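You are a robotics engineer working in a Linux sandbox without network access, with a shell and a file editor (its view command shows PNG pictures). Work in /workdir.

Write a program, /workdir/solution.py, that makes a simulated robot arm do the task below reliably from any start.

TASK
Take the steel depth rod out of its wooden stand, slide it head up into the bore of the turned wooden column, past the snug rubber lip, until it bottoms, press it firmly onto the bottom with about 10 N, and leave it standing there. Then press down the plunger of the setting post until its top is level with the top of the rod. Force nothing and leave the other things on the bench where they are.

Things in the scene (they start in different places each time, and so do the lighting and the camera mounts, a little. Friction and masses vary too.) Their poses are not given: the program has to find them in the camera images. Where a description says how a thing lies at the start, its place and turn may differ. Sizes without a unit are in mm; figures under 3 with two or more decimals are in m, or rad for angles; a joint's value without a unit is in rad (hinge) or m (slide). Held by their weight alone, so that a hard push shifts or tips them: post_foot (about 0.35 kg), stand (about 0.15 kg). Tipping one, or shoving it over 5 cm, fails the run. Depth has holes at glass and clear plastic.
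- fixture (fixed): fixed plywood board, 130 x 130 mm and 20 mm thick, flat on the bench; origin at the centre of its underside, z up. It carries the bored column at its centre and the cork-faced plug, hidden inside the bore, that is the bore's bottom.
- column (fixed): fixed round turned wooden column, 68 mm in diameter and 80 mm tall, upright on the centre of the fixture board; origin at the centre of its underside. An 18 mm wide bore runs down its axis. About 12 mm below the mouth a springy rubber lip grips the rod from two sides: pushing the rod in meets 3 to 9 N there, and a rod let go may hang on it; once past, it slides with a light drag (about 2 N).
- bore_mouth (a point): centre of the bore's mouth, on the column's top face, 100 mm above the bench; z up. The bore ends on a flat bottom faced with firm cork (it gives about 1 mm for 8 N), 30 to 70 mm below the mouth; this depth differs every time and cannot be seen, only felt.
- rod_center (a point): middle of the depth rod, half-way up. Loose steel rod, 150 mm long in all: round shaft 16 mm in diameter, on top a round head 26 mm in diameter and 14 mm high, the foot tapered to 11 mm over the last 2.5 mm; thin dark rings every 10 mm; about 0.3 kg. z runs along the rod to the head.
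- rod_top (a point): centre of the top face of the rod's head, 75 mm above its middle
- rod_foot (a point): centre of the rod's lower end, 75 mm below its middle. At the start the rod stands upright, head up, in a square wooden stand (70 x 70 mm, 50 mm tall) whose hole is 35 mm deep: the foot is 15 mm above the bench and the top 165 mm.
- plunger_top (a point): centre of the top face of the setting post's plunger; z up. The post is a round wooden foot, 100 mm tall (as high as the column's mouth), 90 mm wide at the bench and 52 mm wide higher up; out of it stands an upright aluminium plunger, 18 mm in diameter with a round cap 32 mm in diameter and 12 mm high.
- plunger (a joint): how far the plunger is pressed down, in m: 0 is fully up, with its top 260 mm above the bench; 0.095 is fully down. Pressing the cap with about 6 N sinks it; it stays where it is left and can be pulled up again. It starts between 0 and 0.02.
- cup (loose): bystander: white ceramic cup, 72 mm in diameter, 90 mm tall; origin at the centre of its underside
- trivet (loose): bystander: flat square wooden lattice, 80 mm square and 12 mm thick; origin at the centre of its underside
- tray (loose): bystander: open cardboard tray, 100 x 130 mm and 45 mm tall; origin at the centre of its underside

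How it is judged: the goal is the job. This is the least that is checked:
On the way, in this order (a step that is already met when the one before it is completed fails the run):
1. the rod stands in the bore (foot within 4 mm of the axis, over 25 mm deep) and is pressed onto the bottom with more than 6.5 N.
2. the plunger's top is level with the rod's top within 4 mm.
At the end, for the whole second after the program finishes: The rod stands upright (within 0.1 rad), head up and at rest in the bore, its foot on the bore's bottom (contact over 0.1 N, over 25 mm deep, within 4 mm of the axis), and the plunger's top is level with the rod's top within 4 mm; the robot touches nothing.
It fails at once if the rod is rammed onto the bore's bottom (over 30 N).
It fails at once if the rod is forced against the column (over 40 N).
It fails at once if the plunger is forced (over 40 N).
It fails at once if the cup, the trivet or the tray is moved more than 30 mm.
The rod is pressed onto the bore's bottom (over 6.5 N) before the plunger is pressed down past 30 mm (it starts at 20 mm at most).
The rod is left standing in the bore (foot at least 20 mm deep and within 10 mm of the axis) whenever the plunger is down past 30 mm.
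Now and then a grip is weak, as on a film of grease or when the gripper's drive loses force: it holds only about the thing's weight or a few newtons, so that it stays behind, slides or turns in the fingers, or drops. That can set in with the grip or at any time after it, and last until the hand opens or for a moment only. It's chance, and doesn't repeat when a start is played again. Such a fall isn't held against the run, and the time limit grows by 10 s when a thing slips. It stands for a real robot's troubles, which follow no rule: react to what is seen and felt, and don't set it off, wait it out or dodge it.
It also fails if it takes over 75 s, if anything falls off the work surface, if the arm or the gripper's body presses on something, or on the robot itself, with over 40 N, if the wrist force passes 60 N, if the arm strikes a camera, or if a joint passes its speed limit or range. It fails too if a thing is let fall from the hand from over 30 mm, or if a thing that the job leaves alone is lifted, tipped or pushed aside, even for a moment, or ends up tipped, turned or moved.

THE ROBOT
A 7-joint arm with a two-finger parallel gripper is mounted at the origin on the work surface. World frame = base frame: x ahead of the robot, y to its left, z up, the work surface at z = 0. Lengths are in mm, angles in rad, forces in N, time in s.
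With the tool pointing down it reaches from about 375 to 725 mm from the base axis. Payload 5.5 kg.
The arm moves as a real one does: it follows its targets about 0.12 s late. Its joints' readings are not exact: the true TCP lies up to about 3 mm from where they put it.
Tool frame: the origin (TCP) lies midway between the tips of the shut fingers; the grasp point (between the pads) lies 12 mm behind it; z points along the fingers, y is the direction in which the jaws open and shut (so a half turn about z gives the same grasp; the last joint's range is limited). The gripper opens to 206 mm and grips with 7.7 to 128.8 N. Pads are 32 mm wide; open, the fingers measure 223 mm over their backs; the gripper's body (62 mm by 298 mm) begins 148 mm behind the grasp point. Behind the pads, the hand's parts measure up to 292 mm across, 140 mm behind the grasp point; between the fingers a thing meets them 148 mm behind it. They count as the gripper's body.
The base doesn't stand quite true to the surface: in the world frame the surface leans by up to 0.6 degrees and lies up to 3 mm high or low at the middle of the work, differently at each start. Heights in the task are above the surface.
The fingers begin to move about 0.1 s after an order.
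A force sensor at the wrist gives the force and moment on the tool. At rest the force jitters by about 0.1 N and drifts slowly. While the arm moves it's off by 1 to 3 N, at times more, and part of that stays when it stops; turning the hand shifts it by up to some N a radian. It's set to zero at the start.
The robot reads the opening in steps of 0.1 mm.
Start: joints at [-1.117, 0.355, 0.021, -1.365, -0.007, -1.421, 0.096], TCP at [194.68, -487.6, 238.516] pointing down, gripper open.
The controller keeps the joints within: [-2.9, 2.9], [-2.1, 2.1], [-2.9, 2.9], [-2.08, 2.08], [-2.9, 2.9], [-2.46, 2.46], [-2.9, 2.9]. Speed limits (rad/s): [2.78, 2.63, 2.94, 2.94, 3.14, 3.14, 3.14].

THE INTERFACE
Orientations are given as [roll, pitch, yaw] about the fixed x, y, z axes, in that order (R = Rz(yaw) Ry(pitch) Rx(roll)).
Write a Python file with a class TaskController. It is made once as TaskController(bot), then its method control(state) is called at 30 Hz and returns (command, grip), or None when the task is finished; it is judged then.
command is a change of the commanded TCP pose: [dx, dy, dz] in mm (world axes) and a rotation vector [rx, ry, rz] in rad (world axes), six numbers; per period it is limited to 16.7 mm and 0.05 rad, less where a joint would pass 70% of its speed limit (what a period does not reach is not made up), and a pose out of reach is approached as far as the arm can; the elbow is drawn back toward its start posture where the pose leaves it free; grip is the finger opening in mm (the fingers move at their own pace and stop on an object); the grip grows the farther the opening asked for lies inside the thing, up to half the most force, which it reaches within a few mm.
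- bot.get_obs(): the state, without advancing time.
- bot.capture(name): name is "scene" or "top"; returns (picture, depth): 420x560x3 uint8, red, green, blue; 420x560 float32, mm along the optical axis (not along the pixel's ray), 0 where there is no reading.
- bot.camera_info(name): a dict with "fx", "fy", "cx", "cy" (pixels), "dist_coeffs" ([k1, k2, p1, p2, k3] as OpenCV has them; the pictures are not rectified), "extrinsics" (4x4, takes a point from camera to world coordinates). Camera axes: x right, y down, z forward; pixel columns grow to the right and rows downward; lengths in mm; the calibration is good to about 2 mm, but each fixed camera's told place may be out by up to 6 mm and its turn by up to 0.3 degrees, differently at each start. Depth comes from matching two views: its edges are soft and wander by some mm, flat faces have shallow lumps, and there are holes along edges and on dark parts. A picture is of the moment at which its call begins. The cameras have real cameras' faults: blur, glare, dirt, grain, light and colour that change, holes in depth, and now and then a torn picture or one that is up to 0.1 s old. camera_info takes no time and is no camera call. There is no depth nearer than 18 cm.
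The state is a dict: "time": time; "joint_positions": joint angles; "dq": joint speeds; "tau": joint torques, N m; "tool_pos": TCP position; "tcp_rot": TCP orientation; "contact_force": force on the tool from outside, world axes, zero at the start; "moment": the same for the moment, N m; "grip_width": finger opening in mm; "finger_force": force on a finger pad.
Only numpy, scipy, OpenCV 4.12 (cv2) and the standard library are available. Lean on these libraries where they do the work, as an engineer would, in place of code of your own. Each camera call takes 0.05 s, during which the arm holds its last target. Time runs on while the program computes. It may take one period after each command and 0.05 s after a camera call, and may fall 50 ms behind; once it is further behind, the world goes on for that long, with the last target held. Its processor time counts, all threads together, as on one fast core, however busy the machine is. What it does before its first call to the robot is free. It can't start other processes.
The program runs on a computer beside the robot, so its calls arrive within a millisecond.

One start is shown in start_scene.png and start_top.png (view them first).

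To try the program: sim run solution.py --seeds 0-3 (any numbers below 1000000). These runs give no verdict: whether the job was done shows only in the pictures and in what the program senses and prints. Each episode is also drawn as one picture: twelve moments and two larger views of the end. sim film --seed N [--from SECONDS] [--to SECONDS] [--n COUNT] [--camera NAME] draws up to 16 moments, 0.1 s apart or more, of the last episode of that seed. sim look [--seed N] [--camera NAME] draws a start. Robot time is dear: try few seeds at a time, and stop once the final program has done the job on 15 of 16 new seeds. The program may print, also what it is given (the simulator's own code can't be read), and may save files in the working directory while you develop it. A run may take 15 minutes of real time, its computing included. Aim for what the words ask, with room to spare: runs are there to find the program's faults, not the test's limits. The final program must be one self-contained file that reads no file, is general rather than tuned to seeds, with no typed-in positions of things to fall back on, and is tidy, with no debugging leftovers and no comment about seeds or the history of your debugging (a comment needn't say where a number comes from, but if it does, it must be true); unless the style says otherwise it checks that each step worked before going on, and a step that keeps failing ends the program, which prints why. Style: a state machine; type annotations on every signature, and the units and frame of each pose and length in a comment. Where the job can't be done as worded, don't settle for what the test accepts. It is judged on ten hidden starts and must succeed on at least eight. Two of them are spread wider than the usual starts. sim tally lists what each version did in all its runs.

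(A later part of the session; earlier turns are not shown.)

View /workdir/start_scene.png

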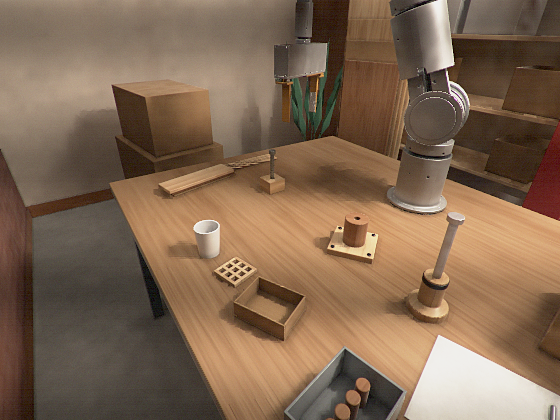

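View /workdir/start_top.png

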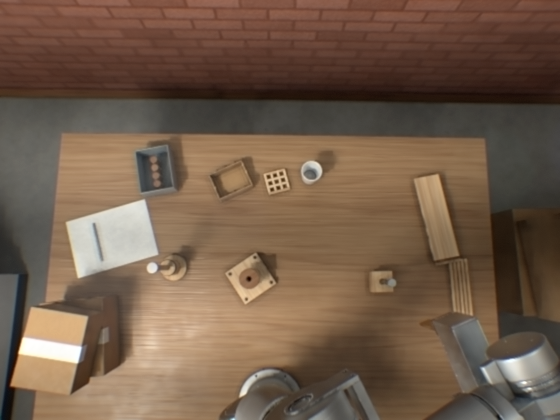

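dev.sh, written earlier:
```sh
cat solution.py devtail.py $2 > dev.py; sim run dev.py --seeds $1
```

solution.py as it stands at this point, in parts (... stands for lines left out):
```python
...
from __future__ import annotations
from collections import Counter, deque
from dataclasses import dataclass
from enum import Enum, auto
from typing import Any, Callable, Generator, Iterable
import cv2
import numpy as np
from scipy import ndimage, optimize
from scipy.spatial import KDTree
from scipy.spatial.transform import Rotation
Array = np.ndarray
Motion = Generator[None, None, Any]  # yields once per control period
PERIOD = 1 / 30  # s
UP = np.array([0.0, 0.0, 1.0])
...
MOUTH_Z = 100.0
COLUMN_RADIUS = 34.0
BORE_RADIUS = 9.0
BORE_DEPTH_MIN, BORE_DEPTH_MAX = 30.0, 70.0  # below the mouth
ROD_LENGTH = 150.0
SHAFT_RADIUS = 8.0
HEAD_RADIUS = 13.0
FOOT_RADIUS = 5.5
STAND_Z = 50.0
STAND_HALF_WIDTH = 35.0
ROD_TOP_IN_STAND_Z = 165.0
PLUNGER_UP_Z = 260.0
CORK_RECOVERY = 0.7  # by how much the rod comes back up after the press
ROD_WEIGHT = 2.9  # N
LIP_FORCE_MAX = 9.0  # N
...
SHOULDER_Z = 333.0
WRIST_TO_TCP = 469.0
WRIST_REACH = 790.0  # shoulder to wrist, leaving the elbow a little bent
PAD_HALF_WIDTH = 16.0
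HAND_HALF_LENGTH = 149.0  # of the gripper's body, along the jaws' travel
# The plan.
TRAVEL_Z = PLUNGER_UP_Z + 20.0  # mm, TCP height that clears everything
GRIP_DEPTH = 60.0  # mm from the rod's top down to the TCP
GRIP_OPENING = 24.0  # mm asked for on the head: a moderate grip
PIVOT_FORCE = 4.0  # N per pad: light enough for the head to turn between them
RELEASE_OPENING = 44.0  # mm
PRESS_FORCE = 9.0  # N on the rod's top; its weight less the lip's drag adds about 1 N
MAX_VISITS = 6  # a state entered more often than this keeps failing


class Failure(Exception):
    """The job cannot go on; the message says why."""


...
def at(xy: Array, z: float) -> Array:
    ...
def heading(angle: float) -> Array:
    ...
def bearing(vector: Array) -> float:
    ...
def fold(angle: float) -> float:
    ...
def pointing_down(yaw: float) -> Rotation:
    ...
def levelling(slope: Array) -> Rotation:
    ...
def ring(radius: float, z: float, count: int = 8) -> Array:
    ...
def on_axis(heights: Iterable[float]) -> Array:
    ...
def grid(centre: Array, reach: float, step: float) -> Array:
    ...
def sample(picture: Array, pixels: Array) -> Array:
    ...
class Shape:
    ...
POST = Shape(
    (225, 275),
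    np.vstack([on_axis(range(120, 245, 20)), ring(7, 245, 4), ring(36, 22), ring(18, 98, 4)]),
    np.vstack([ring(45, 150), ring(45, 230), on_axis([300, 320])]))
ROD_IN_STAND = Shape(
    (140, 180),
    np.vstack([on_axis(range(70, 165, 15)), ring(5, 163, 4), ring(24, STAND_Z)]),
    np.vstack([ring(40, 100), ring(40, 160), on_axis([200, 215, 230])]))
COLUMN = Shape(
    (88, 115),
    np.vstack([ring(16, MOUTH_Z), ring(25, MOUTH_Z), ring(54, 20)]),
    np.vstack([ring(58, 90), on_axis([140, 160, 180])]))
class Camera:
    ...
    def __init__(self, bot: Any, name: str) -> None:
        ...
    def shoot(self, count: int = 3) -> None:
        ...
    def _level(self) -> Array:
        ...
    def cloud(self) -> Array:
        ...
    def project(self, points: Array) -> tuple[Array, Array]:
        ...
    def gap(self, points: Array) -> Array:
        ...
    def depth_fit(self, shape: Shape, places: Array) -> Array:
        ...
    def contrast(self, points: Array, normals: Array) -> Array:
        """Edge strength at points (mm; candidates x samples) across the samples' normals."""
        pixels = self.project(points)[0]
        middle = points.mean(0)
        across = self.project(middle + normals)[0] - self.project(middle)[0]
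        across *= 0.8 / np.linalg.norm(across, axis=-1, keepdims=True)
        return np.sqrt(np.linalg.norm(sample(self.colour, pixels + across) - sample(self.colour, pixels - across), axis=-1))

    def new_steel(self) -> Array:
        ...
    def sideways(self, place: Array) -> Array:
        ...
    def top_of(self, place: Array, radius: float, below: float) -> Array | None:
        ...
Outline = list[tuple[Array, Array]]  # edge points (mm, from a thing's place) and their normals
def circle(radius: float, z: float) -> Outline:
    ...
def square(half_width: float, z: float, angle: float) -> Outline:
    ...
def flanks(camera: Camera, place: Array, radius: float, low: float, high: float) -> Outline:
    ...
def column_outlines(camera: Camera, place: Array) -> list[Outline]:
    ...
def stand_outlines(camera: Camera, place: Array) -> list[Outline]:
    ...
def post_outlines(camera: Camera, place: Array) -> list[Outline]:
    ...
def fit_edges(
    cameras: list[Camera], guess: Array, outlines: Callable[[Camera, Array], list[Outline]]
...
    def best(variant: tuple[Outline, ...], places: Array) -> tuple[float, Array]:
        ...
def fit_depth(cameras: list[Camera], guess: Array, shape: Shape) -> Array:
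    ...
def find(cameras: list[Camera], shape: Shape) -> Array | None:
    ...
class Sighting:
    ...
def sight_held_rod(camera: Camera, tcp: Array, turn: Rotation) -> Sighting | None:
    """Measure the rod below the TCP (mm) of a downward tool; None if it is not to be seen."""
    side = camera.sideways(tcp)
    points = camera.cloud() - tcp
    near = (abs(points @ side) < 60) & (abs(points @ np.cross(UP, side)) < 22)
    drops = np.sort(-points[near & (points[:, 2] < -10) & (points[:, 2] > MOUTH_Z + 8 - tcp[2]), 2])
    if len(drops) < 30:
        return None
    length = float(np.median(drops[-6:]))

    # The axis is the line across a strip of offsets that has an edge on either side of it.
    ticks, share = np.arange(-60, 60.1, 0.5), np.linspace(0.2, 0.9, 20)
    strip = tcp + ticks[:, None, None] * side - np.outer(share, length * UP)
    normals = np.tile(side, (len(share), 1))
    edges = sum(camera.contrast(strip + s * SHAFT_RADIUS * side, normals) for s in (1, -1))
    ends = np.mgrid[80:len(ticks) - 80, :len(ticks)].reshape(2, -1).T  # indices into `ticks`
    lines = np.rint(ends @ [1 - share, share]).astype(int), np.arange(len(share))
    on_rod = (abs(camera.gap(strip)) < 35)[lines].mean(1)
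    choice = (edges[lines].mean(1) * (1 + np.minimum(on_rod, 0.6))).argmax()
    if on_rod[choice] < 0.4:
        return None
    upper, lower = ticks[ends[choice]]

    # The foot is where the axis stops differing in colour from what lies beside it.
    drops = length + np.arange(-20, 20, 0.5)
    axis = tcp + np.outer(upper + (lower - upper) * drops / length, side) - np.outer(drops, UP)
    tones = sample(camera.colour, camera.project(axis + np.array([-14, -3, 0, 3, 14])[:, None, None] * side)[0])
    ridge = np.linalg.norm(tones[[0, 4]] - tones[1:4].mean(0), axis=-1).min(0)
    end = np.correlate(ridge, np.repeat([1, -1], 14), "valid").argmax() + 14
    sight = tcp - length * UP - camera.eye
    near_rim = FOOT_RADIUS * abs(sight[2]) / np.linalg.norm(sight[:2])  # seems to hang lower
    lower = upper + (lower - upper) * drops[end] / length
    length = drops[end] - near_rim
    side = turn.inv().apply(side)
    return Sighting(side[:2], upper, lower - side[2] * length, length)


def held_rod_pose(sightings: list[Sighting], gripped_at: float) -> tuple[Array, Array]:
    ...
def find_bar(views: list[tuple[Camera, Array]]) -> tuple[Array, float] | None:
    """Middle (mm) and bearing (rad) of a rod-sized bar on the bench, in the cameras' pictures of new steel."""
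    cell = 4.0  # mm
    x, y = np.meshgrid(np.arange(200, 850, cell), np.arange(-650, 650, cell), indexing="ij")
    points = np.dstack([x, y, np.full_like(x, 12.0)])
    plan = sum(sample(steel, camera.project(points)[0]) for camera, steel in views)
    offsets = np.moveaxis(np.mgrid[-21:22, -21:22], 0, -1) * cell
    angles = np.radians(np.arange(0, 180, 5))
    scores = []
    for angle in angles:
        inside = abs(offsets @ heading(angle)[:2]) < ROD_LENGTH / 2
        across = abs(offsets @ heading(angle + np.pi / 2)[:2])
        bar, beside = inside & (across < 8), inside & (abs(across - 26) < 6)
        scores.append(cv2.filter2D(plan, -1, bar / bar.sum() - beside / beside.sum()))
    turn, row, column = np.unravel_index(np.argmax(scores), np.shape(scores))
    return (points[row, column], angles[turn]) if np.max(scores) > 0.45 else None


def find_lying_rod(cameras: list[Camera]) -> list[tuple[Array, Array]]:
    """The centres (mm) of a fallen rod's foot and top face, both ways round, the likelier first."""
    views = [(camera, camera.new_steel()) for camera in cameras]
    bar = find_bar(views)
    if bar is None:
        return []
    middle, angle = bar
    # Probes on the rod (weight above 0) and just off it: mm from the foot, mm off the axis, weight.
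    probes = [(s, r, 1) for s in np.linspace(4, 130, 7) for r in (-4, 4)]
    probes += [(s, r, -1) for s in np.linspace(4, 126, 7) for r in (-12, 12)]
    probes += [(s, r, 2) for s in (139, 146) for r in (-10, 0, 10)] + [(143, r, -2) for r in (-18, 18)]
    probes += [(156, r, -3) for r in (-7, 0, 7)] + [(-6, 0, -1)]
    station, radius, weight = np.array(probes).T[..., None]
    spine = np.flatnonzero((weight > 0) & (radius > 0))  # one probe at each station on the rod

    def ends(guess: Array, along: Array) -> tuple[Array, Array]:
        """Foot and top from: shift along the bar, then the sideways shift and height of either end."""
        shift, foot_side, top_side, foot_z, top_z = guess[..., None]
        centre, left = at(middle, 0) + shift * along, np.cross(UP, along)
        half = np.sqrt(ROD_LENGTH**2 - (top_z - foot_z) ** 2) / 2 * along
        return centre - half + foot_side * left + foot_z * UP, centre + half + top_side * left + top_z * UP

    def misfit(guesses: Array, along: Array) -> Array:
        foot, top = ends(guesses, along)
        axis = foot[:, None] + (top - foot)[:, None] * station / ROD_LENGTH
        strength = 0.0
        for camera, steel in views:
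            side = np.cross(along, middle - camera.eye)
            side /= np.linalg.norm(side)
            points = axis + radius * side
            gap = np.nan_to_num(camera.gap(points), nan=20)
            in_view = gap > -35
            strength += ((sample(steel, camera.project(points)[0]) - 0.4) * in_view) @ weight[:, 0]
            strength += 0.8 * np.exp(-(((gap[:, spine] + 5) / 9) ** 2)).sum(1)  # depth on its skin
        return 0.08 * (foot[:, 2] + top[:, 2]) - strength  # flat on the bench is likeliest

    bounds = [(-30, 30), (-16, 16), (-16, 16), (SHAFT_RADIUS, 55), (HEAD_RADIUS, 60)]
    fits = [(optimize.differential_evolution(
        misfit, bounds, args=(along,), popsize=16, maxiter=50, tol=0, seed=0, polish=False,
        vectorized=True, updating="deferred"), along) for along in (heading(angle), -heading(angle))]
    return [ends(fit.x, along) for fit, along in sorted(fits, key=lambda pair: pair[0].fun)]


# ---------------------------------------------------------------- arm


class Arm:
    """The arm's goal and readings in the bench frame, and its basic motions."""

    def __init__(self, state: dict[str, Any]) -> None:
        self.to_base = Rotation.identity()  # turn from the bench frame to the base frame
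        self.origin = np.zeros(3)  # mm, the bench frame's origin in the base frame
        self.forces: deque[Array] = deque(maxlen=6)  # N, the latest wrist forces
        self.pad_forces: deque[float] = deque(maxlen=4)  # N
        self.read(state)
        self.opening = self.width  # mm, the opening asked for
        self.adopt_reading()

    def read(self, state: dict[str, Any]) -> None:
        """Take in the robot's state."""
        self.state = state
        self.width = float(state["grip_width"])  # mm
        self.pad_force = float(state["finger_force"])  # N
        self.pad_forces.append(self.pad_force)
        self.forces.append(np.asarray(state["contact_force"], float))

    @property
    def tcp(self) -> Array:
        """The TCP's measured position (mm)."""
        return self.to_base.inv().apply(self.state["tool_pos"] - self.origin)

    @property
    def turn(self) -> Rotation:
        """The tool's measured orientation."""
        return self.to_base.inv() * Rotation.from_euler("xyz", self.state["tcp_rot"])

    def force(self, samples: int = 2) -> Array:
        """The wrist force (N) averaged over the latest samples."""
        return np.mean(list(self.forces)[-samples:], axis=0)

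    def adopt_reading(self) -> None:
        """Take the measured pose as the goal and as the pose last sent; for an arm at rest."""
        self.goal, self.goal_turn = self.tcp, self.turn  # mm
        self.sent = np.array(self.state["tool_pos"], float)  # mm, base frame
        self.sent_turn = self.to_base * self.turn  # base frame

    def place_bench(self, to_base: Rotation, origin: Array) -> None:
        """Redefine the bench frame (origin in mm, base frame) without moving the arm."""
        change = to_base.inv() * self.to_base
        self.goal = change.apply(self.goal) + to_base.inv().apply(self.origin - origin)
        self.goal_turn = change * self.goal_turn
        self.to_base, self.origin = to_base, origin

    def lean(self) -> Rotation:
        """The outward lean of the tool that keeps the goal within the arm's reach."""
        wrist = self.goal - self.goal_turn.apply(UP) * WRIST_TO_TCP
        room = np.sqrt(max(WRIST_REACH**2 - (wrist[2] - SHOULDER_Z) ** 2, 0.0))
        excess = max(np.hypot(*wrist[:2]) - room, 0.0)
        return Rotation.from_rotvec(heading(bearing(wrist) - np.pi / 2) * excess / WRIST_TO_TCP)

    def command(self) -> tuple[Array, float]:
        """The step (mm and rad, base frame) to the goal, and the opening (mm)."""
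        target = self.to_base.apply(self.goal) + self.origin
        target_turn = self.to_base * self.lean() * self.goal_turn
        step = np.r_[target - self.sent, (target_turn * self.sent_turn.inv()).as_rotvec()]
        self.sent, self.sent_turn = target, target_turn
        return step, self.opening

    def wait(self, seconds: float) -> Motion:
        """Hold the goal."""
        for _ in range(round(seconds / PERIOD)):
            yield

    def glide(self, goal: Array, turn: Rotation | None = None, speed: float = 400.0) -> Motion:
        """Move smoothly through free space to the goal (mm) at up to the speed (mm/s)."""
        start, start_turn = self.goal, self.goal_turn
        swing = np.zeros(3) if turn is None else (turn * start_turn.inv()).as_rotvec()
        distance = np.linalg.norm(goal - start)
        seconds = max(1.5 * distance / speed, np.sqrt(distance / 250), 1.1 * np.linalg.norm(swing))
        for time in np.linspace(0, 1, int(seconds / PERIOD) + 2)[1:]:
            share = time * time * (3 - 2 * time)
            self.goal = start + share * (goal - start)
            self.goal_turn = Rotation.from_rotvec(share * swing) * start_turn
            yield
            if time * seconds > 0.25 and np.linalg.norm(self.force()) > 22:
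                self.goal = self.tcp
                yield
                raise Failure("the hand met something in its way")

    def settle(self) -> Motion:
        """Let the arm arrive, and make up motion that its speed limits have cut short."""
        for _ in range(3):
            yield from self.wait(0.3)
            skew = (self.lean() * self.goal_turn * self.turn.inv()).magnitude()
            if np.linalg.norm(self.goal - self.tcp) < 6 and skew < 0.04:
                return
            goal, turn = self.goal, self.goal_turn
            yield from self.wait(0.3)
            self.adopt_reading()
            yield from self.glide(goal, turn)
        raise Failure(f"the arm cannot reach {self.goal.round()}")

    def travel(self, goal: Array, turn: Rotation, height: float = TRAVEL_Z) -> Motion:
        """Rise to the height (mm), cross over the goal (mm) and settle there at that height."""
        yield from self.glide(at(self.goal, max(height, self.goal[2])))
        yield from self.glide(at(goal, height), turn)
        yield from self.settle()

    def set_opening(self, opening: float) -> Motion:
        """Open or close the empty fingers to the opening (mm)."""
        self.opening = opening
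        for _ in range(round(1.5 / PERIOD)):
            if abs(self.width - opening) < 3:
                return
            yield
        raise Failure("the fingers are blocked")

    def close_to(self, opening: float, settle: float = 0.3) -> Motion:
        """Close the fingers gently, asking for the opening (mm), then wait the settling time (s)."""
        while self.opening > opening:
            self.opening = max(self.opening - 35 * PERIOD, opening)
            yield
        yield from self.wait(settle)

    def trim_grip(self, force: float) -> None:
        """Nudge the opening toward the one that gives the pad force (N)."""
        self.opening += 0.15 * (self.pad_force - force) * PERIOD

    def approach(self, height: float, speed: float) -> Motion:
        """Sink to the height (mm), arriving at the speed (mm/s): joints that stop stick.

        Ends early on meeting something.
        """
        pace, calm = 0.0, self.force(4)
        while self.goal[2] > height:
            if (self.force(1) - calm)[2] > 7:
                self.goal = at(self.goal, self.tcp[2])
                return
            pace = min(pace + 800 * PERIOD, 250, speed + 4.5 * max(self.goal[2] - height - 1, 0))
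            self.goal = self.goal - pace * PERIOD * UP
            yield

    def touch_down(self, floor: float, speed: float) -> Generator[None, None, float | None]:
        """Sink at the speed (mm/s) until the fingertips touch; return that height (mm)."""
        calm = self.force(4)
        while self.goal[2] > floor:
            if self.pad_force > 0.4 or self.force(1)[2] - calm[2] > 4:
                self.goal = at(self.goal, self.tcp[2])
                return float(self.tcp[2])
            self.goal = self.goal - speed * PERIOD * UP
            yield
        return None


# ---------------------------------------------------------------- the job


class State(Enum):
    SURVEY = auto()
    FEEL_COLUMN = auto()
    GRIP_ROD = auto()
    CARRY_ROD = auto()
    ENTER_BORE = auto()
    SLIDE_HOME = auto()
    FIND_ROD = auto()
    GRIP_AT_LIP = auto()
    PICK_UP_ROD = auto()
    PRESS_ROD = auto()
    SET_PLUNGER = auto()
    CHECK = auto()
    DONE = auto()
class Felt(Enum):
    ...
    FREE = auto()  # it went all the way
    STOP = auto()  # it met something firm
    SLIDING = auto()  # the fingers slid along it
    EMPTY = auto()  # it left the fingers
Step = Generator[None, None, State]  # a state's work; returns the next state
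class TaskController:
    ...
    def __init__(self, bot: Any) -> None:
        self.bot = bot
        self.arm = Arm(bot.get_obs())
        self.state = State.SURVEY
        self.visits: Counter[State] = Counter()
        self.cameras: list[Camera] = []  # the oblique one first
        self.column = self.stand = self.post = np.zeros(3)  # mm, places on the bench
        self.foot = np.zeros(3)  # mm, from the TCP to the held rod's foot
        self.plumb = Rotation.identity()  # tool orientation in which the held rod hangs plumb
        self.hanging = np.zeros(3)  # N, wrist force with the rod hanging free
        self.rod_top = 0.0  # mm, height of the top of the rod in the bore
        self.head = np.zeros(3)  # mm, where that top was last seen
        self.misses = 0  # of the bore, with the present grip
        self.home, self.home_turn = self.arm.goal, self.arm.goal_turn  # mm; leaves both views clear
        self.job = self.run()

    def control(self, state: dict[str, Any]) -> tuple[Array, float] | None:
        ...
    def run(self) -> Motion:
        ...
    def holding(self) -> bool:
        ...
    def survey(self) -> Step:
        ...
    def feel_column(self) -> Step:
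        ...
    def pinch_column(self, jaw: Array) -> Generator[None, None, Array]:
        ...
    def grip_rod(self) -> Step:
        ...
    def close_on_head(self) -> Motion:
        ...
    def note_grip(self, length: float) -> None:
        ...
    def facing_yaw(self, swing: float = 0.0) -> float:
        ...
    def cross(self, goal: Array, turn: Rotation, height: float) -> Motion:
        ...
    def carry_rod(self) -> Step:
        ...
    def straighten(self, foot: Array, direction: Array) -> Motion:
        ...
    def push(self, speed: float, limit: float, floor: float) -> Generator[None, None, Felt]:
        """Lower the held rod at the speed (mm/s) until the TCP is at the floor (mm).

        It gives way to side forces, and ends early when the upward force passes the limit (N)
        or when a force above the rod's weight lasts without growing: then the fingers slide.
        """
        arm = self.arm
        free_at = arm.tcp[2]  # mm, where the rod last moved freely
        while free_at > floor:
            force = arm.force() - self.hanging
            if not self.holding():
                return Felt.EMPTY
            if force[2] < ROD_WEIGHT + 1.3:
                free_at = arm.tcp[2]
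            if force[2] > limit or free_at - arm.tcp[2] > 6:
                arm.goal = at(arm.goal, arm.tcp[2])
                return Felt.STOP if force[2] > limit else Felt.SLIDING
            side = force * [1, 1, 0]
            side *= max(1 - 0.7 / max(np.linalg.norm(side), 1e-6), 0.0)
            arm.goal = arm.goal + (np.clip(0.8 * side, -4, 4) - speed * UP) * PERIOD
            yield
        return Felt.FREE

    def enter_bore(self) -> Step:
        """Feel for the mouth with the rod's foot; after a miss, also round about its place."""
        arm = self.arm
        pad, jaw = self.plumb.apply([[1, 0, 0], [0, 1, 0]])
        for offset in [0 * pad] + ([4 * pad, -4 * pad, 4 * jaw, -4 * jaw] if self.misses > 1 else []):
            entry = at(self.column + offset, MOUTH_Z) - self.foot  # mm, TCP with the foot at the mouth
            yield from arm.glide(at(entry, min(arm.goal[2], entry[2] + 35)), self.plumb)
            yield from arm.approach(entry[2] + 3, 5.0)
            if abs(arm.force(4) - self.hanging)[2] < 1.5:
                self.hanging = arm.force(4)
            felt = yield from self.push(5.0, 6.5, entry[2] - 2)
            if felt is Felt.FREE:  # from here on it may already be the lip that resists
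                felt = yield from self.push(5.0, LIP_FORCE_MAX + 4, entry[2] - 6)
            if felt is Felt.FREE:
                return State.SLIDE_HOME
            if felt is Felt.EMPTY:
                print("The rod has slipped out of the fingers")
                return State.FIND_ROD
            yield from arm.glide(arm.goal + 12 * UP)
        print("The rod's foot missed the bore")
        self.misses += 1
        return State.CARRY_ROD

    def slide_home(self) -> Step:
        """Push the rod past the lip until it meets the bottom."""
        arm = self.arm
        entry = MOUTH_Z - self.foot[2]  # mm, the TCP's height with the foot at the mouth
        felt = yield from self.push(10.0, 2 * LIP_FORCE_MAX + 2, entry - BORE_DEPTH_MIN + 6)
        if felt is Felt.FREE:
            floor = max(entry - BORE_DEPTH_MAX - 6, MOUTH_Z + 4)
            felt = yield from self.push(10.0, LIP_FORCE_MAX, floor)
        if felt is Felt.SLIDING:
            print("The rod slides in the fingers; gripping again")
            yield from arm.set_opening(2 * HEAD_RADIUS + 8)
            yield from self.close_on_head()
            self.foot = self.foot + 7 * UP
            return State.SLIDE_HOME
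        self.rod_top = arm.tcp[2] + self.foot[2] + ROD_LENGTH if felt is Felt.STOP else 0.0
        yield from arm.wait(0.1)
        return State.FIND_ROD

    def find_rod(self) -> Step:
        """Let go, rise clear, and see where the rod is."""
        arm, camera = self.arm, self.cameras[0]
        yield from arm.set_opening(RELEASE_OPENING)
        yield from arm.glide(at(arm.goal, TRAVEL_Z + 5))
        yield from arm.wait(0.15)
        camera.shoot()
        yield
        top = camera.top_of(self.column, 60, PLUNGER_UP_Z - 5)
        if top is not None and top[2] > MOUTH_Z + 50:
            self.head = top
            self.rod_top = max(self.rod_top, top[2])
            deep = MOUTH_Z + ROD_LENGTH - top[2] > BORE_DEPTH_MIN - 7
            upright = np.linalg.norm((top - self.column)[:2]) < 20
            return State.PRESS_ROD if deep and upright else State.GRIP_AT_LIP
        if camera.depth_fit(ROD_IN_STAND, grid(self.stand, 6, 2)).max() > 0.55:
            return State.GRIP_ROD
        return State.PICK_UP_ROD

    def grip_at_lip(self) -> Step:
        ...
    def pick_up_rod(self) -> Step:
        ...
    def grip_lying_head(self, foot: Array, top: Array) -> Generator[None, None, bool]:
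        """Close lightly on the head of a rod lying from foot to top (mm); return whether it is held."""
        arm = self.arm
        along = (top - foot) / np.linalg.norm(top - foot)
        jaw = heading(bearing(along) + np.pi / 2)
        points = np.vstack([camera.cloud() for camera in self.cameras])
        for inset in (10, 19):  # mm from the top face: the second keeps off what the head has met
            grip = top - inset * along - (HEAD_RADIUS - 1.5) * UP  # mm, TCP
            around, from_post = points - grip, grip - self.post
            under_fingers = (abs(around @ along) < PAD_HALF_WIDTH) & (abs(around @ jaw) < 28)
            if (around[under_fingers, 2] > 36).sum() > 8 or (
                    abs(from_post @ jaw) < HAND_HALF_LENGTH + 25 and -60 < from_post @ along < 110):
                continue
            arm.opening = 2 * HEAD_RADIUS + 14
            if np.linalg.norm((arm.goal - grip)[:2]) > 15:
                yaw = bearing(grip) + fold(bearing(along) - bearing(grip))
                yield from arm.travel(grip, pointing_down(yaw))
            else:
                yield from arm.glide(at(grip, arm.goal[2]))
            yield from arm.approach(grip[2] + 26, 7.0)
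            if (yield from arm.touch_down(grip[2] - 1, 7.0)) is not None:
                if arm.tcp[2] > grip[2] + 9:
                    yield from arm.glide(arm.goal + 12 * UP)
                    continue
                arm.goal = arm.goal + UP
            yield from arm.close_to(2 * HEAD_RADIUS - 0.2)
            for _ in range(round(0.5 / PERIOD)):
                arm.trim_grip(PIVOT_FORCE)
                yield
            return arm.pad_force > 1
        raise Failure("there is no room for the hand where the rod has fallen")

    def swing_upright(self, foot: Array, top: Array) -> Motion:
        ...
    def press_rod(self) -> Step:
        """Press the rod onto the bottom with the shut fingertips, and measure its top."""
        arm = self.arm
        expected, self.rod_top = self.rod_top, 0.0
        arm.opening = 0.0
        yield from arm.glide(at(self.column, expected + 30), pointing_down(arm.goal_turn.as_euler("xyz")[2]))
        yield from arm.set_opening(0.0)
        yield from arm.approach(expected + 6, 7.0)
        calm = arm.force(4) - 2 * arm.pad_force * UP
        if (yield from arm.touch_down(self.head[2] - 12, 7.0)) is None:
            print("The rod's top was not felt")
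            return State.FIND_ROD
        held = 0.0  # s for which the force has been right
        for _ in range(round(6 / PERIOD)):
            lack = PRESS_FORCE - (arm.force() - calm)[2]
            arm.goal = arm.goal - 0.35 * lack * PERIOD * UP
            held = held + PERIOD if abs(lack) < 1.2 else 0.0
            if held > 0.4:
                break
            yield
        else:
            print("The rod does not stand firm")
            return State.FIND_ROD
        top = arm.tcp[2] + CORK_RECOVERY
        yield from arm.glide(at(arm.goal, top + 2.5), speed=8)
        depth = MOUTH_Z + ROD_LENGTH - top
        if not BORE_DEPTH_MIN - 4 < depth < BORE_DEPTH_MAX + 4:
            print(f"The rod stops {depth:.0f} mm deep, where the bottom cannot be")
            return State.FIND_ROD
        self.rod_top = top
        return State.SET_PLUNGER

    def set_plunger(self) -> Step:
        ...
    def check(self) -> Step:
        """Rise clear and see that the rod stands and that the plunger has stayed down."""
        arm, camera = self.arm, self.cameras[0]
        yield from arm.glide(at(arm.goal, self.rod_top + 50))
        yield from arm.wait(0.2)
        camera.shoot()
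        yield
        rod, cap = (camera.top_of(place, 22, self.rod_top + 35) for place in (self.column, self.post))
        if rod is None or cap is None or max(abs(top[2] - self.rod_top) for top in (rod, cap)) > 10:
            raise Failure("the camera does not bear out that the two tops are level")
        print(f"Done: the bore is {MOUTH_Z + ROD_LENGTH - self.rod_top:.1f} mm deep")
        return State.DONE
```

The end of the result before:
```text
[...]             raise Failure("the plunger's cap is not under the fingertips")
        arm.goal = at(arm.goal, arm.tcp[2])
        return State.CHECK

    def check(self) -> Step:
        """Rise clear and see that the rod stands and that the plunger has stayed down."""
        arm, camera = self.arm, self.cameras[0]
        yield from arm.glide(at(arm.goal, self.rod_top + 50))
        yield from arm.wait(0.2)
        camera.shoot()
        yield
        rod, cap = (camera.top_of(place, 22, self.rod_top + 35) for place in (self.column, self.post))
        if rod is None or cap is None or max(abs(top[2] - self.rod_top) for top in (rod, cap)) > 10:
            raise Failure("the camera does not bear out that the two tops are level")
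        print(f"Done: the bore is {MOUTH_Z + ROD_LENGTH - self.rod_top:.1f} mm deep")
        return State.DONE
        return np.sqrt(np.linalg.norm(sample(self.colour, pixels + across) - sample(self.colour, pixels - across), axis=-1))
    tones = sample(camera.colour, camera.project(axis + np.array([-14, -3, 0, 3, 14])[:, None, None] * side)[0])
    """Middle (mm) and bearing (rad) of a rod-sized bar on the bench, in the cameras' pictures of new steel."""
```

```bash
cd /workdir; python3 - <<'E'
s=open('surv.py').read()
a=s.index("    m=[]")
s=s[:a]+'''    sc,tp=T.cameras; g=S.find(T.cameras,S.POST)
    o=[g,T.post,S.fit_edges([tp],g,S.post_outlines),S.fit_depth([tp],g,S.POST),S.fit_depth([sc],g,S.POST),sc.top_of(g,30,275),tp.top_of(g,30,275)]
    u=S.heading(S.bearing(g-sc.eye)); v=np.cross(S.UP,u)
    print(st['post'][:2],*[np.array([(p-st['post'])@u,(p-st['post'])@v]) if p is not None else None for p in o])
'''
open('surv2.py','w').write(s)
E
echo "prev | range,lateral of: depth-joint, edge-joint, edge-top, depth-top, depth-scene, cap-scene, cap-top"; python3 surv2.py
```

```text
prev | range,lateral of: depth-joint, edge-joint, edge-top, depth-top, depth-scene, cap-scene, cap-top
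[606.7 285.6] [0.3 1.8] [-0.8  0.3] [-1.3 -0.3] [5.9 4. ] [-9.4  1. ] [-6.6  0.9] [0.4 0.1]
[512.9 332.7] [2.4 1.3] [0.4 0.2] [ 0.2 -0.1] [6.1 4.8] [-6.7  0.2] [-5.8  1.3] [ 2.8 -0.1]
[464.1 167.5] [8.7 1.3] [10.   0.1] [10.7 -0.3] [15.7  7.7] [-0.3  0.8] [0.8 0.5] [12.4  0.1]
[688.5 108. ] [ 0.9 -0.5] [2.4 0.5] [ 1.1 -0.5] [ 7.9 -5.5] [-8.8  0.7] [-3.5  0.2] [ 3.8 -4.1]
[593.2 260. ] [2.  0.7] [-0.6  0.9] [ 1.1 -0.8] [7.  1.5] [-2.8  0.4] [-5.2  1. ] [ 1.1 -0.2]
[ 528.4 -211.9] [-6.   0.3] [-2.4 -0.3] [-2.4 -0.3] [-6.  -4.5] [-5.   0.5] [-11.5  -1.6] [-4.6 -1.6]
[ 561.9 -162.7] [10.4 -0.8] [14.  -0.1] [14.5 -0.2] [10.8 -4.9] [2.  0.7] [ 5.2 -1.1] [12.4 -0.9]
[511.7 364.1] [-2.3  1.1] [-0.3  0.1] [-2.3 -1.6] [2.4 3.9] [-11.7  -0.3] [-8.2 -0.2] [1.4 2.1]
[656.7 257.2] [1.4 0.3] [-0.1  0.7] [-2.4 -1. ] [ 4.7 -1.6] [-3.4  0.8] [-3.9  0.8] [ 0.8 -2.3]
[612.2 248.9] [-0.6  1. ] [-0.   0.8] [ 1.1 -0.5] [6.9 2.4] [-7.1 -0. ] [-8.   0.8] [ 0.7 -0.6]
[ 414.9 -223.5] [-7.3 -0.8] [-1.3 -0.3] [-2.4 -0.2] [-9.7 -4.6] [-9.6  0.2] [-15.8   0.7] [-3.2 -2.9]
[ 675.8 -225. ] [ 1.4 -1. ] [ 3.4 -0.2] [3.3 0.1] [ 0.5 -6.9] [-1.1  0.5] [-7.  -1.2] [ 1.2 -3.4]
[632.9 215.1] [0.2 2.1] [-0.5 -0.2] [-1.  -0.2] [6.7 1.4] [-9.8  0.6] [-7.   0.8] [ 1.1 -0.3]
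[ 523.7 -176.2] [-2.3 -2. ] [ 1.1 -0.2] [1.4 0. ] [-3.8 -5.2] [-4.8 -0.9] [-7.3  0. ] [ 0.  -1.4]
[ 582.1 -157.4] [ 0.4 -0.1] [1. 0.] [ 0.9 -0.5] [-1.9 -7.3] [-1.4  0.2] [-10.4  -0.3] [ 0.2 -2.5]
[ 551.5 -188.5] [ 0.4 -3.1] [ 2.9 -0.7] [3.5 0.6] [-2.  -5.6] [ 0.9 -2.6] [-6.9 -1.5] [ 0.1 -0.3]
```

```bash
cd /workdir; python3 - <<'E'
s=open('solution.py').read()
s=s.replace("        return np.sqrt(np.linalg.norm(sample(self.colour, pixels + across) - sample(self.colour, pixels - across), axis=-1))","        step = sample(self.colour, pixels + across) - sample(self.colour, pixels - across)\n        return np.sqrt(np.linalg.norm(step, axis=-1))")
s=s.replace("    tones = sample(camera.colour, camera.project(axis + np.array([-14, -3, 0, 3, 14])[:, None, None] * side)[0])","    lanes = axis + np.array([-14, -3, 0, 3, 14])[:, None, None] * side\n    tones = sample(camera.colour, camera.project(lanes)[0])")
s=s.replace("of a rod-sized bar on the bench, in the cameras' pictures of new steel.","of a rod-sized bar in the cameras' pictures of new steel.")
s=s.replace("""        yield from arm.glide(at(self.column, expected + 30), pointing_down(arm.goal_turn.as_euler("xyz")[2]))
""","""        yaw = bearing(arm.goal_turn.apply([1, 0, 0]))
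        yield from arm.glide(at(self.column, expected + 30), pointing_down(yaw))
""")
s=s.replace("        calm = arm.force(4) - 2 * arm.pad_force * UP\n","        calm = arm.force(4) - 2 * arm.pad_force * UP  # less what the two fingertips already bear\n")
s=s.replace("        expected, self.rod_top = self.rod_top, 0.0\n","        expected, self.rod_top = self.rod_top, 0.0  # mm; unknown again until it is pressed\n")
s=s.replace("self.rod_top = 0.0  # mm, height of the top of the rod in the bore","self.rod_top = 0.0  # mm, height of the top of the rod in the bore; 0 while unknown")
s=s.replace("            self.rod_top = max(self.rod_top, top[2])\n","            self.rod_top = max(self.rod_top, top[2])  # felt or seen: the higher is the safer\n")
s=s.replace("self.foot = self.foot + 7 * UP\n","self.foot = self.foot + (SLIDE_LENGTH + 1) * UP\n").replace("free_at - arm.tcp[2] > 6:","free_at - arm.tcp[2] > SLIDE_LENGTH:")
s=s.replace("MAX_VISITS = 6","SLIDE_LENGTH = 6.0  # mm of travel under load that shows the fingers to be sliding\nMAX_VISITS = 6")
s=s.replace("after a miss, also round about its place.","after two misses, also round about its place.")
s=s.replace('''        self.rod_top = top
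        return State.SET_PLUNGER''','''        print(f"The rod is pressed home with {PRESS_FORCE - lack:.1f} N, {depth:.1f} mm deep")
        self.rod_top = top
        return State.SET_PLUNGER''')
s=s.replace('''        print(f"Done: the bore is {MOUTH_Z + ROD_LENGTH - self.rod_top:.1f} mm deep")''','''        print(f"Done: set to {self.rod_top:.1f} mm; rod seen at {rod[2]:.0f}, plunger at {cap[2]:.0f} mm")''')
s=s.replace("        for inset in (10, 19):  # mm from the top face: the second keeps off what the head has met\n            grip = top - inset * along - (HEAD_RADIUS - 1.5) * UP  # mm, TCP\n            around, from_post = points - grip, grip - self.post\n            under_fingers = (abs(around @ along) < PAD_HALF_WIDTH) & (abs(around @ jaw) < 28)\n            if (around[under_fingers, 2] > 36).sum() > 8 or (\n                    abs(from_post @ jaw) < HAND_HALF_LENGTH + 25 and -60 < from_post @ along < 110):\n",
"        for inset in (10, 19):  # mm from the top face: the second keeps off what the head has met\n            grip = top - inset * along - (HEAD_RADIUS - 1.5) * UP  # mm, TCP\n            around, from_post = points - grip, grip - self.post  # mm\n            under_fingers = (abs(around @ along) < PAD_HALF_WIDTH) & (abs(around @ jaw) < 28)\n            fingers_blocked = (around[under_fingers, 2] > 36).sum() > 8\n            hand_blocked = abs(from_post @ jaw) < HAND_HALF_LENGTH + 25 and -60 < from_post @ along < 110\n            if fingers_blocked or hand_blocked:\n")
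s=s.replace('''        """Foot and top from: shift along the bar, then the sideways shift and height of either end."""''','''        """Foot and top (mm) from a shift along the bar and each end's sideways shift and height."""''')
s=s.replace('''    def misfit(guesses: Array, along: Array) -> Array:
''','''    def misfit(guesses: Array, along: Array) -> Array:
        """The lower, the better each guess (mm) agrees with the pictures."""
''')
open('solution.py','w').write(s)
E
sed -n '/^def sight_held/,/^class State/p' solution.py | head -250; python3 -m pyflakes solution.py 2>&1 | head
cat > inj2.py <<'E'

_Dev=TaskController
class TaskController(_Dev):
    once=False
    def push(s,speed,limit,floor):
        if s.state.name=='SLIDE_HOME' and not s.once:
            s.once=True; f=yield from super().push(4.,2.5,floor); yield from s.arm.wait(.2); return Felt.SLIDING if f is Felt.STOP else f
        return (yield from super().push(speed,limit,floor))
E
. ./injf.sh; F='^seed.*: [rs]|peaks|MODE|/workdir/data|^    [A-Z\[]|^    [2-9][0-9]\.';  inj 15 "[('CARRY_ROD',0,27,99)]"| grep -E "$F"; sh dev.sh 12 inj2.py | grep -E "$F";  sh dev.sh 1 inj2.py | grep -E "$F"
```

```text
def sight_held_rod(camera: Camera, tcp: Array, turn: Rotation) -> Sighting | None:
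    """Measure the rod below the TCP (mm) of a downward tool; None if it is not to be seen."""
    side = camera.sideways(tcp)
    points = camera.cloud() - tcp
    near = (abs(points @ side) < 60) & (abs(points @ np.cross(UP, side)) < 22)
    drops = np.sort(-points[near & (points[:, 2] < -10) & (points[:, 2] > MOUTH_Z + 8 - tcp[2]), 2])
    if len(drops) < 30:
        return None
    length = float(np.median(drops[-6:]))

    # The axis is the line across a strip of offsets that has an edge on either side of it.
    ticks, share = np.arange(-60, 60.1, 0.5), np.linspace(0.2, 0.9, 20)
    strip = tcp + ticks[:, None, None] * side - np.outer(share, length * UP)
    normals = np.tile(side, (len(share), 1))
    edges = sum(camera.contrast(strip + s * SHAFT_RADIUS * side, normals) for s in (1, -1))
    ends = np.mgrid[80:len(ticks) - 80, :len(ticks)].reshape(2, -1).T  # indices into `ticks`
    lines = np.rint(ends @ [1 - share, share]).astype(int), np.arange(len(share))
    on_rod = (abs(camera.gap(strip)) < 35)[lines].mean(1)
    choice = (edges[lines].mean(1) * (1 + np.minimum(on_rod, 0.6))).argmax()
    if on_rod[choice] < 0.4:
        return None
    upper, lower = ticks[ends[choice]]

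    # The foot is where the axis stops differing in colour from what lies beside it.
    drops = length + np.arange(-20, 20, 0.5)
    axis = tcp + np.outer(upper + (lower - upper) * drops / length, side) - np.outer(drops, UP)
    lanes = axis + np.array([-14, -3, 0, 3, 14])[:, None, None] * side
    tones = sample(camera.colour, camera.project(lanes)[0])
    ridge = np.linalg.norm(tones[[0, 4]] - tones[1:4].mean(0), axis=-1).min(0)
    end = np.correlate(ridge, np.repeat([1, -1], 14), "valid").argmax() + 14
    sight = tcp - length * UP - camera.eye
    near_rim = FOOT_RADIUS * abs(sight[2]) / np.linalg.norm(sight[:2])  # seems to hang lower
    lower = upper + (lower - upper) * drops[end] / length
    length = drops[end] - near_rim
    side = turn.inv().apply(side)
    return Sighting(side[:2], upper, lower - side[2] * length, length)


def held_rod_pose(sightings: list[Sighting], gripped_at: float) -> tuple[Array, Array]:
    """The rod's foot (mm) and its direction from head to foot, both in the tool frame.

    Without a sighting it hangs straight, as gripped: `gripped_at` mm above its foot.
    """
    length = sightings[-1].length if sightings else gripped_at
    # Unknowns: the axis' (x, y) at the TCP's level and at the foot. Rows are weighted by 1/error.
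    beyond = (ROD_LENGTH - 7 - length) / length
    head = np.kron([1 + beyond, -beyond], np.eye(2))
    rows = [head[0] / 4, head[1] / 0.7, *np.kron([0, 1], np.diag([1 / 30, 1 / 3]))]
    values = [0.0] * 4
    for look in sightings:
        rows += [np.kron([1, 0], look.side) / 1.5, np.kron([0, 1], look.side) / 0.5]
        values += [look.upper / 1.5, look.lower / 0.5]
    upper, lower = np.linalg.lstsq(np.array(rows), values, rcond=None)[0].reshape(2, 2)
    direction = np.r_[lower - upper, length]
    return np.r_[lower, length], direction / np.linalg.norm(direction)


def find_bar(views: list[tuple[Camera, Array]]) -> tuple[Array, float] | None:
    """Middle (mm) and bearing (rad) of a rod-sized bar in the cameras' pictures of new steel."""
    cell = 4.0  # mm
    x, y = np.meshgrid(np.arange(200, 850, cell), np.arange(-650, 650, cell), indexing="ij")
    points = np.dstack([x, y, np.full_like(x, 12.0)])
    plan = sum(sample(steel, camera.project(points)[0]) for camera, steel in views)
    offsets = np.moveaxis(np.mgrid[-21:22, -21:22], 0, -1) * cell
    angles = np.radians(np.arange(0, 180, 5))
    scores = []
    for angle in angles:
        inside = abs(offsets @ heading(angle)[:2]) < ROD_LENGTH / 2
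        across = abs(offsets @ heading(angle + np.pi / 2)[:2])
        bar, beside = inside & (across < 8), inside & (abs(across - 26) < 6)
        scores.append(cv2.filter2D(plan, -1, bar / bar.sum() - beside / beside.sum()))
    turn, row, column = np.unravel_index(np.argmax(scores), np.shape(scores))
    return (points[row, column], angles[turn]) if np.max(scores) > 0.45 else None


def find_lying_rod(cameras: list[Camera]) -> list[tuple[Array, Array]]:
    """The centres (mm) of a fallen rod's foot and top face, both ways round, the likelier first."""
    views = [(camera, camera.new_steel()) for camera in cameras]
    bar = find_bar(views)
    if bar is None:
        return []
    middle, angle = bar
    # Probes on the rod (weight above 0) and just off it: mm from the foot, mm off the axis, weight.
    probes = [(s, r, 1) for s in np.linspace(4, 130, 7) for r in (-4, 4)]
    probes += [(s, r, -1) for s in np.linspace(4, 126, 7) for r in (-12, 12)]
    probes += [(s, r, 2) for s in (139, 146) for r in (-10, 0, 10)] + [(143, r, -2) for r in (-18, 18)]
    probes += [(156, r, -3) for r in (-7, 0, 7)] + [(-6, 0, -1)]
    station, radius, weight = np.array(probes).T[..., None]
    spine = np.flatnonzero((weight > 0) & (radius > 0))  # one probe at each station on the rod

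    def ends(guess: Array, along: Array) -> tuple[Array, Array]:
        """Foot and top (mm) from a shift along the bar and each end's sideways shift and height."""
        shift, foot_side, top_side, foot_z, top_z = guess[..., None]
        centre, left = at(middle, 0) + shift * along, np.cross(UP, along)
        half = np.sqrt(ROD_LENGTH**2 - (top_z - foot_z) ** 2) / 2 * along
        return centre - half + foot_side * left + foot_z * UP, centre + half + top_side * left + top_z * UP

    def misfit(guesses: Array, along: Array) -> Array:
        """The lower, the better each guess (mm) agrees with the pictures."""
        foot, top = ends(guesses, along)
        axis = foot[:, None] + (top - foot)[:, None] * station / ROD_LENGTH
        strength = 0.0
        for camera, steel in views:
            side = np.cross(along, middle - camera.eye)
            side /= np.linalg.norm(side)
            points = axis + radius * side
            gap = np.nan_to_num(camera.gap(points), nan=20)
            in_view = gap > -35
            strength += ((sample(steel, camera.project(points)[0]) - 0.4) * in_view) @ weight[:, 0]
            strength += 0.8 * np.exp(-(((gap[:, spine] + 5) / 9) ** 2)).sum(1)  # depth on its skin
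        return 0.08 * (foot[:, 2] + top[:, 2]) - strength  # flat on the bench is likeliest

    bounds = [(-30, 30), (-16, 16), (-16, 16), (SHAFT_RADIUS, 55), (HEAD_RADIUS, 60)]
    fits = [(optimize.differential_evolution(
        misfit, bounds, args=(along,), popsize=16, maxiter=50, tol=0, seed=0, polish=False,
        vectorized=True, updating="deferred"), along) for along in (heading(angle), -heading(angle))]
    return [ends(fit.x, along) for fit, along in sorted(fits, key=lambda pair: pair[0].fun)]


# ---------------------------------------------------------------- arm


class Arm:
    """The arm's goal and readings in the bench frame, and its basic motions."""

    def __init__(self, state: dict[str, Any]) -> None:
        self.to_base = Rotation.identity()  # turn from the bench frame to the base frame
        self.origin = np.zeros(3)  # mm, the bench frame's origin in the base frame
        self.forces: deque[Array] = deque(maxlen=6)  # N, the latest wrist forces
        self.pad_forces: deque[float] = deque(maxlen=4)  # N
        self.read(state)
        self.opening = self.width  # mm, the opening asked for
        self.adopt_reading()

    def read(self, state: dict[str, Any]) -> None:
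        """Take in the robot's state."""
        self.state = state
        self.width = float(state["grip_width"])  # mm
        self.pad_force = float(state["finger_force"])  # N
        self.pad_forces.append(self.pad_force)
        self.forces.append(np.asarray(state["contact_force"], float))

    @property
    def tcp(self) -> Array:
        """The TCP's measured position (mm)."""
        return self.to_base.inv().apply(self.state["tool_pos"] - self.origin)

    @property
    def turn(self) -> Rotation:
        """The tool's measured orientation."""
        return self.to_base.inv() * Rotation.from_euler("xyz", self.state["tcp_rot"])

    def force(self, samples: int = 2) -> Array:
        """The wrist force (N) averaged over the latest samples."""
        return np.mean(list(self.forces)[-samples:], axis=0)

    def adopt_reading(self) -> None:
        """Take the measured pose as the goal and as the pose last sent; for an arm at rest."""
        self.goal, self.goal_turn = self.tcp, self.turn  # mm
        self.sent = np.array(self.state["tool_pos"], float)  # mm, base frame
        self.sent_turn = self.to_base * self.turn  # base frame

    def place_bench(self, to_base: Rotation, origin: Array) -> None:
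        """Redefine the bench frame (origin in mm, base frame) without moving the arm."""
        change = to_base.inv() * self.to_base
        self.goal = change.apply(self.goal) + to_base.inv().apply(self.origin - origin)
        self.goal_turn = change * self.goal_turn
        self.to_base, self.origin = to_base, origin

    def lean(self) -> Rotation:
        """The outward lean of the tool that keeps the goal within the arm's reach."""
        wrist = self.goal - self.goal_turn.apply(UP) * WRIST_TO_TCP
        room = np.sqrt(max(WRIST_REACH**2 - (wrist[2] - SHOULDER_Z) ** 2, 0.0))
        excess = max(np.hypot(*wrist[:2]) - room, 0.0)
        return Rotation.from_rotvec(heading(bearing(wrist) - np.pi / 2) * excess / WRIST_TO_TCP)

    def command(self) -> tuple[Array, float]:
        """The step (mm and rad, base frame) to the goal, and the opening (mm)."""
        target = self.to_base.apply(self.goal) + self.origin
        target_turn = self.to_base * self.lean() * self.goal_turn
        step = np.r_[target - self.sent, (target_turn * self.sent_turn.inv()).as_rotvec()]
        self.sent, self.sent_turn = target, target_turn
        return step, self.opening

    def wait(self, seconds: float) -> Motion:
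        """Hold the goal."""
        for _ in range(round(seconds / PERIOD)):
            yield

    def glide(self, goal: Array, turn: Rotation | None = None, speed: float = 400.0) -> Motion:
        """Move smoothly through free space to the goal (mm) at up to the speed (mm/s)."""
        start, start_turn = self.goal, self.goal_turn
        swing = np.zeros(3) if turn is None else (turn * start_turn.inv()).as_rotvec()
        distance = np.linalg.norm(goal - start)
        seconds = max(1.5 * distance / speed, np.sqrt(distance / 250), 1.1 * np.linalg.norm(swing))
        for time in np.linspace(0, 1, int(seconds / PERIOD) + 2)[1:]:
            share = time * time * (3 - 2 * time)
            self.goal = start + share * (goal - start)
            self.goal_turn = Rotation.from_rotvec(share * swing) * start_turn
            yield
            if time * seconds > 0.25 and np.linalg.norm(self.force()) > 22:
                self.goal = self.tcp
                yield
                raise Failure("the hand met something in its way")

    def settle(self) -> Motion:
        """Let the arm arrive, and make up motion that its speed limits have cut short."""
        for _ in range(3):
            yield from self.wait(0.3)
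            skew = (self.lean() * self.goal_turn * self.turn.inv()).magnitude()
            if np.linalg.norm(self.goal - self.tcp) < 6 and skew < 0.04:
                return
            goal, turn = self.goal, self.goal_turn
            yield from self.wait(0.3)
            self.adopt_reading()
            yield from self.glide(goal, turn)
        raise Failure(f"the arm cannot reach {self.goal.round()}")

    def travel(self, goal: Array, turn: Rotation, height: float = TRAVEL_Z) -> Motion:
        """Rise to the height (mm), cross over the goal (mm) and settle there at that height."""
        yield from self.glide(at(self.goal, max(height, self.goal[2])))
        yield from self.glide(at(goal, height), turn)
        yield from self.settle()

    def set_opening(self, opening: float) -> Motion:
        """Open or close the empty fingers to the opening (mm)."""
        self.opening = opening
        for _ in range(round(1.5 / PERIOD)):
            if abs(self.width - opening) < 3:
                return
            yield
        raise Failure("the fingers are blocked")

    def close_to(self, opening: float, settle: float = 0.3) -> Motion:
        """Close the fingers gently, asking for the opening (mm), then wait the settling time (s)."""
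        while self.opening > opening:
            self.opening = max(self.opening - 35 * PERIOD, opening)
            yield
        yield from self.wait(settle)

    def trim_grip(self, force: float) -> None:
        """Nudge the opening toward the one that gives the pad force (N)."""
        self.opening += 0.15 * (self.pad_force - force) * PERIOD

    def approach(self, height: float, speed: float) -> Motion:
        """Sink to the height (mm), arriving at the speed (mm/s): joints that stop stick.

        Ends early on meeting something.
        """
        pace, calm = 0.0, self.force(4)
seed 15: ran (47.75 s, 0.62 s of it while the program computed)
  peaks (forces smoothed over 0.04 s; joint_speed as a share of its limit): {'wrist_N': 8.64, 'joint_speed': 0.4}
    /workdir/data/r7985224908.log
    MODE ('CARRY_ROD', 0, 27, 99)
    The rod has slipped out of the fingers
    20.3 GRIP_ROD col corr [ 1.6 -4.4  0. ]
    23.2 CARRY_ROD 
    25.5 ENTER_BORE foot [  0.7  -0.4 -90.4] tilt 0.0 grip 23.6 24.549
    28.8 SLIDE_HOME foot-col [ 0.1 -0.4 93.7]
    33.7 FIND_ROD tcp [649.1 -72.5 137. ] tcp-col [ -0.2  -0.3 137. ]
    35.0 PRESS_ROD top 0.0 [653.6 -68.4 197. ]
    The rod is pressed home with 8.6 N, 52.6 mm deep
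    39.9 SET_PLUNGER top 197.4 [653.6 -68.4 197. ]
    45.5 CHECK 
    Done: set to 197.4 mm; rod seen at 197, plunger at 198 mm
    46.4 DONE [array([654.8, -68.4, 196.7]), array([693.4, 105.2, 197.6])]
seed 12: ran (43.29 s, 0.41 s of it while the program computed)
  peaks (forces smoothed over 0.04 s; joint_speed as a share of its limit): {'wrist_N': 12.13, 'joint_speed': 0.41}
    /workdir/data/r8069516831.log
    20.7 ENTER_BORE foot [ -1.2   1.2 -90.4] tilt 0.3 grip 23.6 24.549
    24.1 SLIDE_HOME foot-col [-0.1 -0.6 93.7]
    The rod slides in the fingers; gripping again
    28.8 FIND_ROD tcp [460.6 -42.5 155.7] tcp-col [  1.3  -2.2 155.7]
    30.1 PRESS_ROD top 0.0 [460.5 -30.9 212.7]
    The rod is pressed home with 9.5 N, 34.9 mm deep
    36.1 SET_PLUNGER top 215.1 [460.5 -30.9 212.7]
    41.1 CHECK 
    Done: set to 215.1 mm; rod seen at 214, plunger at 216 mm
    42.0 DONE [array([458.8, -31.4, 213.8]), array([463.8, 162.3, 216.3])]
seed 1: ran (45.65 s, 0.5 s of it while the program computed)
  peaks (forces smoothed over 0.04 s; joint_speed as a share of its limit): {'wrist_N': 9.23, 'joint_speed': 0.4}
    /workdir/data/r8148757758.log
    20.7 ENTER_BORE foot [ -1.3   1.1 -89.3] tilt 0.6 grip 23.6 24.549
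    24.1 SLIDE_HOME foot-col [ 0.1 -0.4 93.7]
    The rod slides in the fingers; gripping again
    30.3 FIND_ROD tcp [618.8  59.1 140.7] tcp-col [  1.9  -1.8 140.7]
    31.6 PRESS_ROD top 0.0 [618.6  67.  198.7]
    The rod is pressed home with 8.4 N, 48.8 mm deep
    37.6 SET_PLUNGER top 201.2 [618.6  67.  198.7]
    43.5 CHECK 
    Done: set to 201.2 mm; rod seen at 199, plunger at 201 mm
    44.4 DONE [array([618.6,  67.3, 198.9]), array([660.6, 249.2, 201.4])]
```

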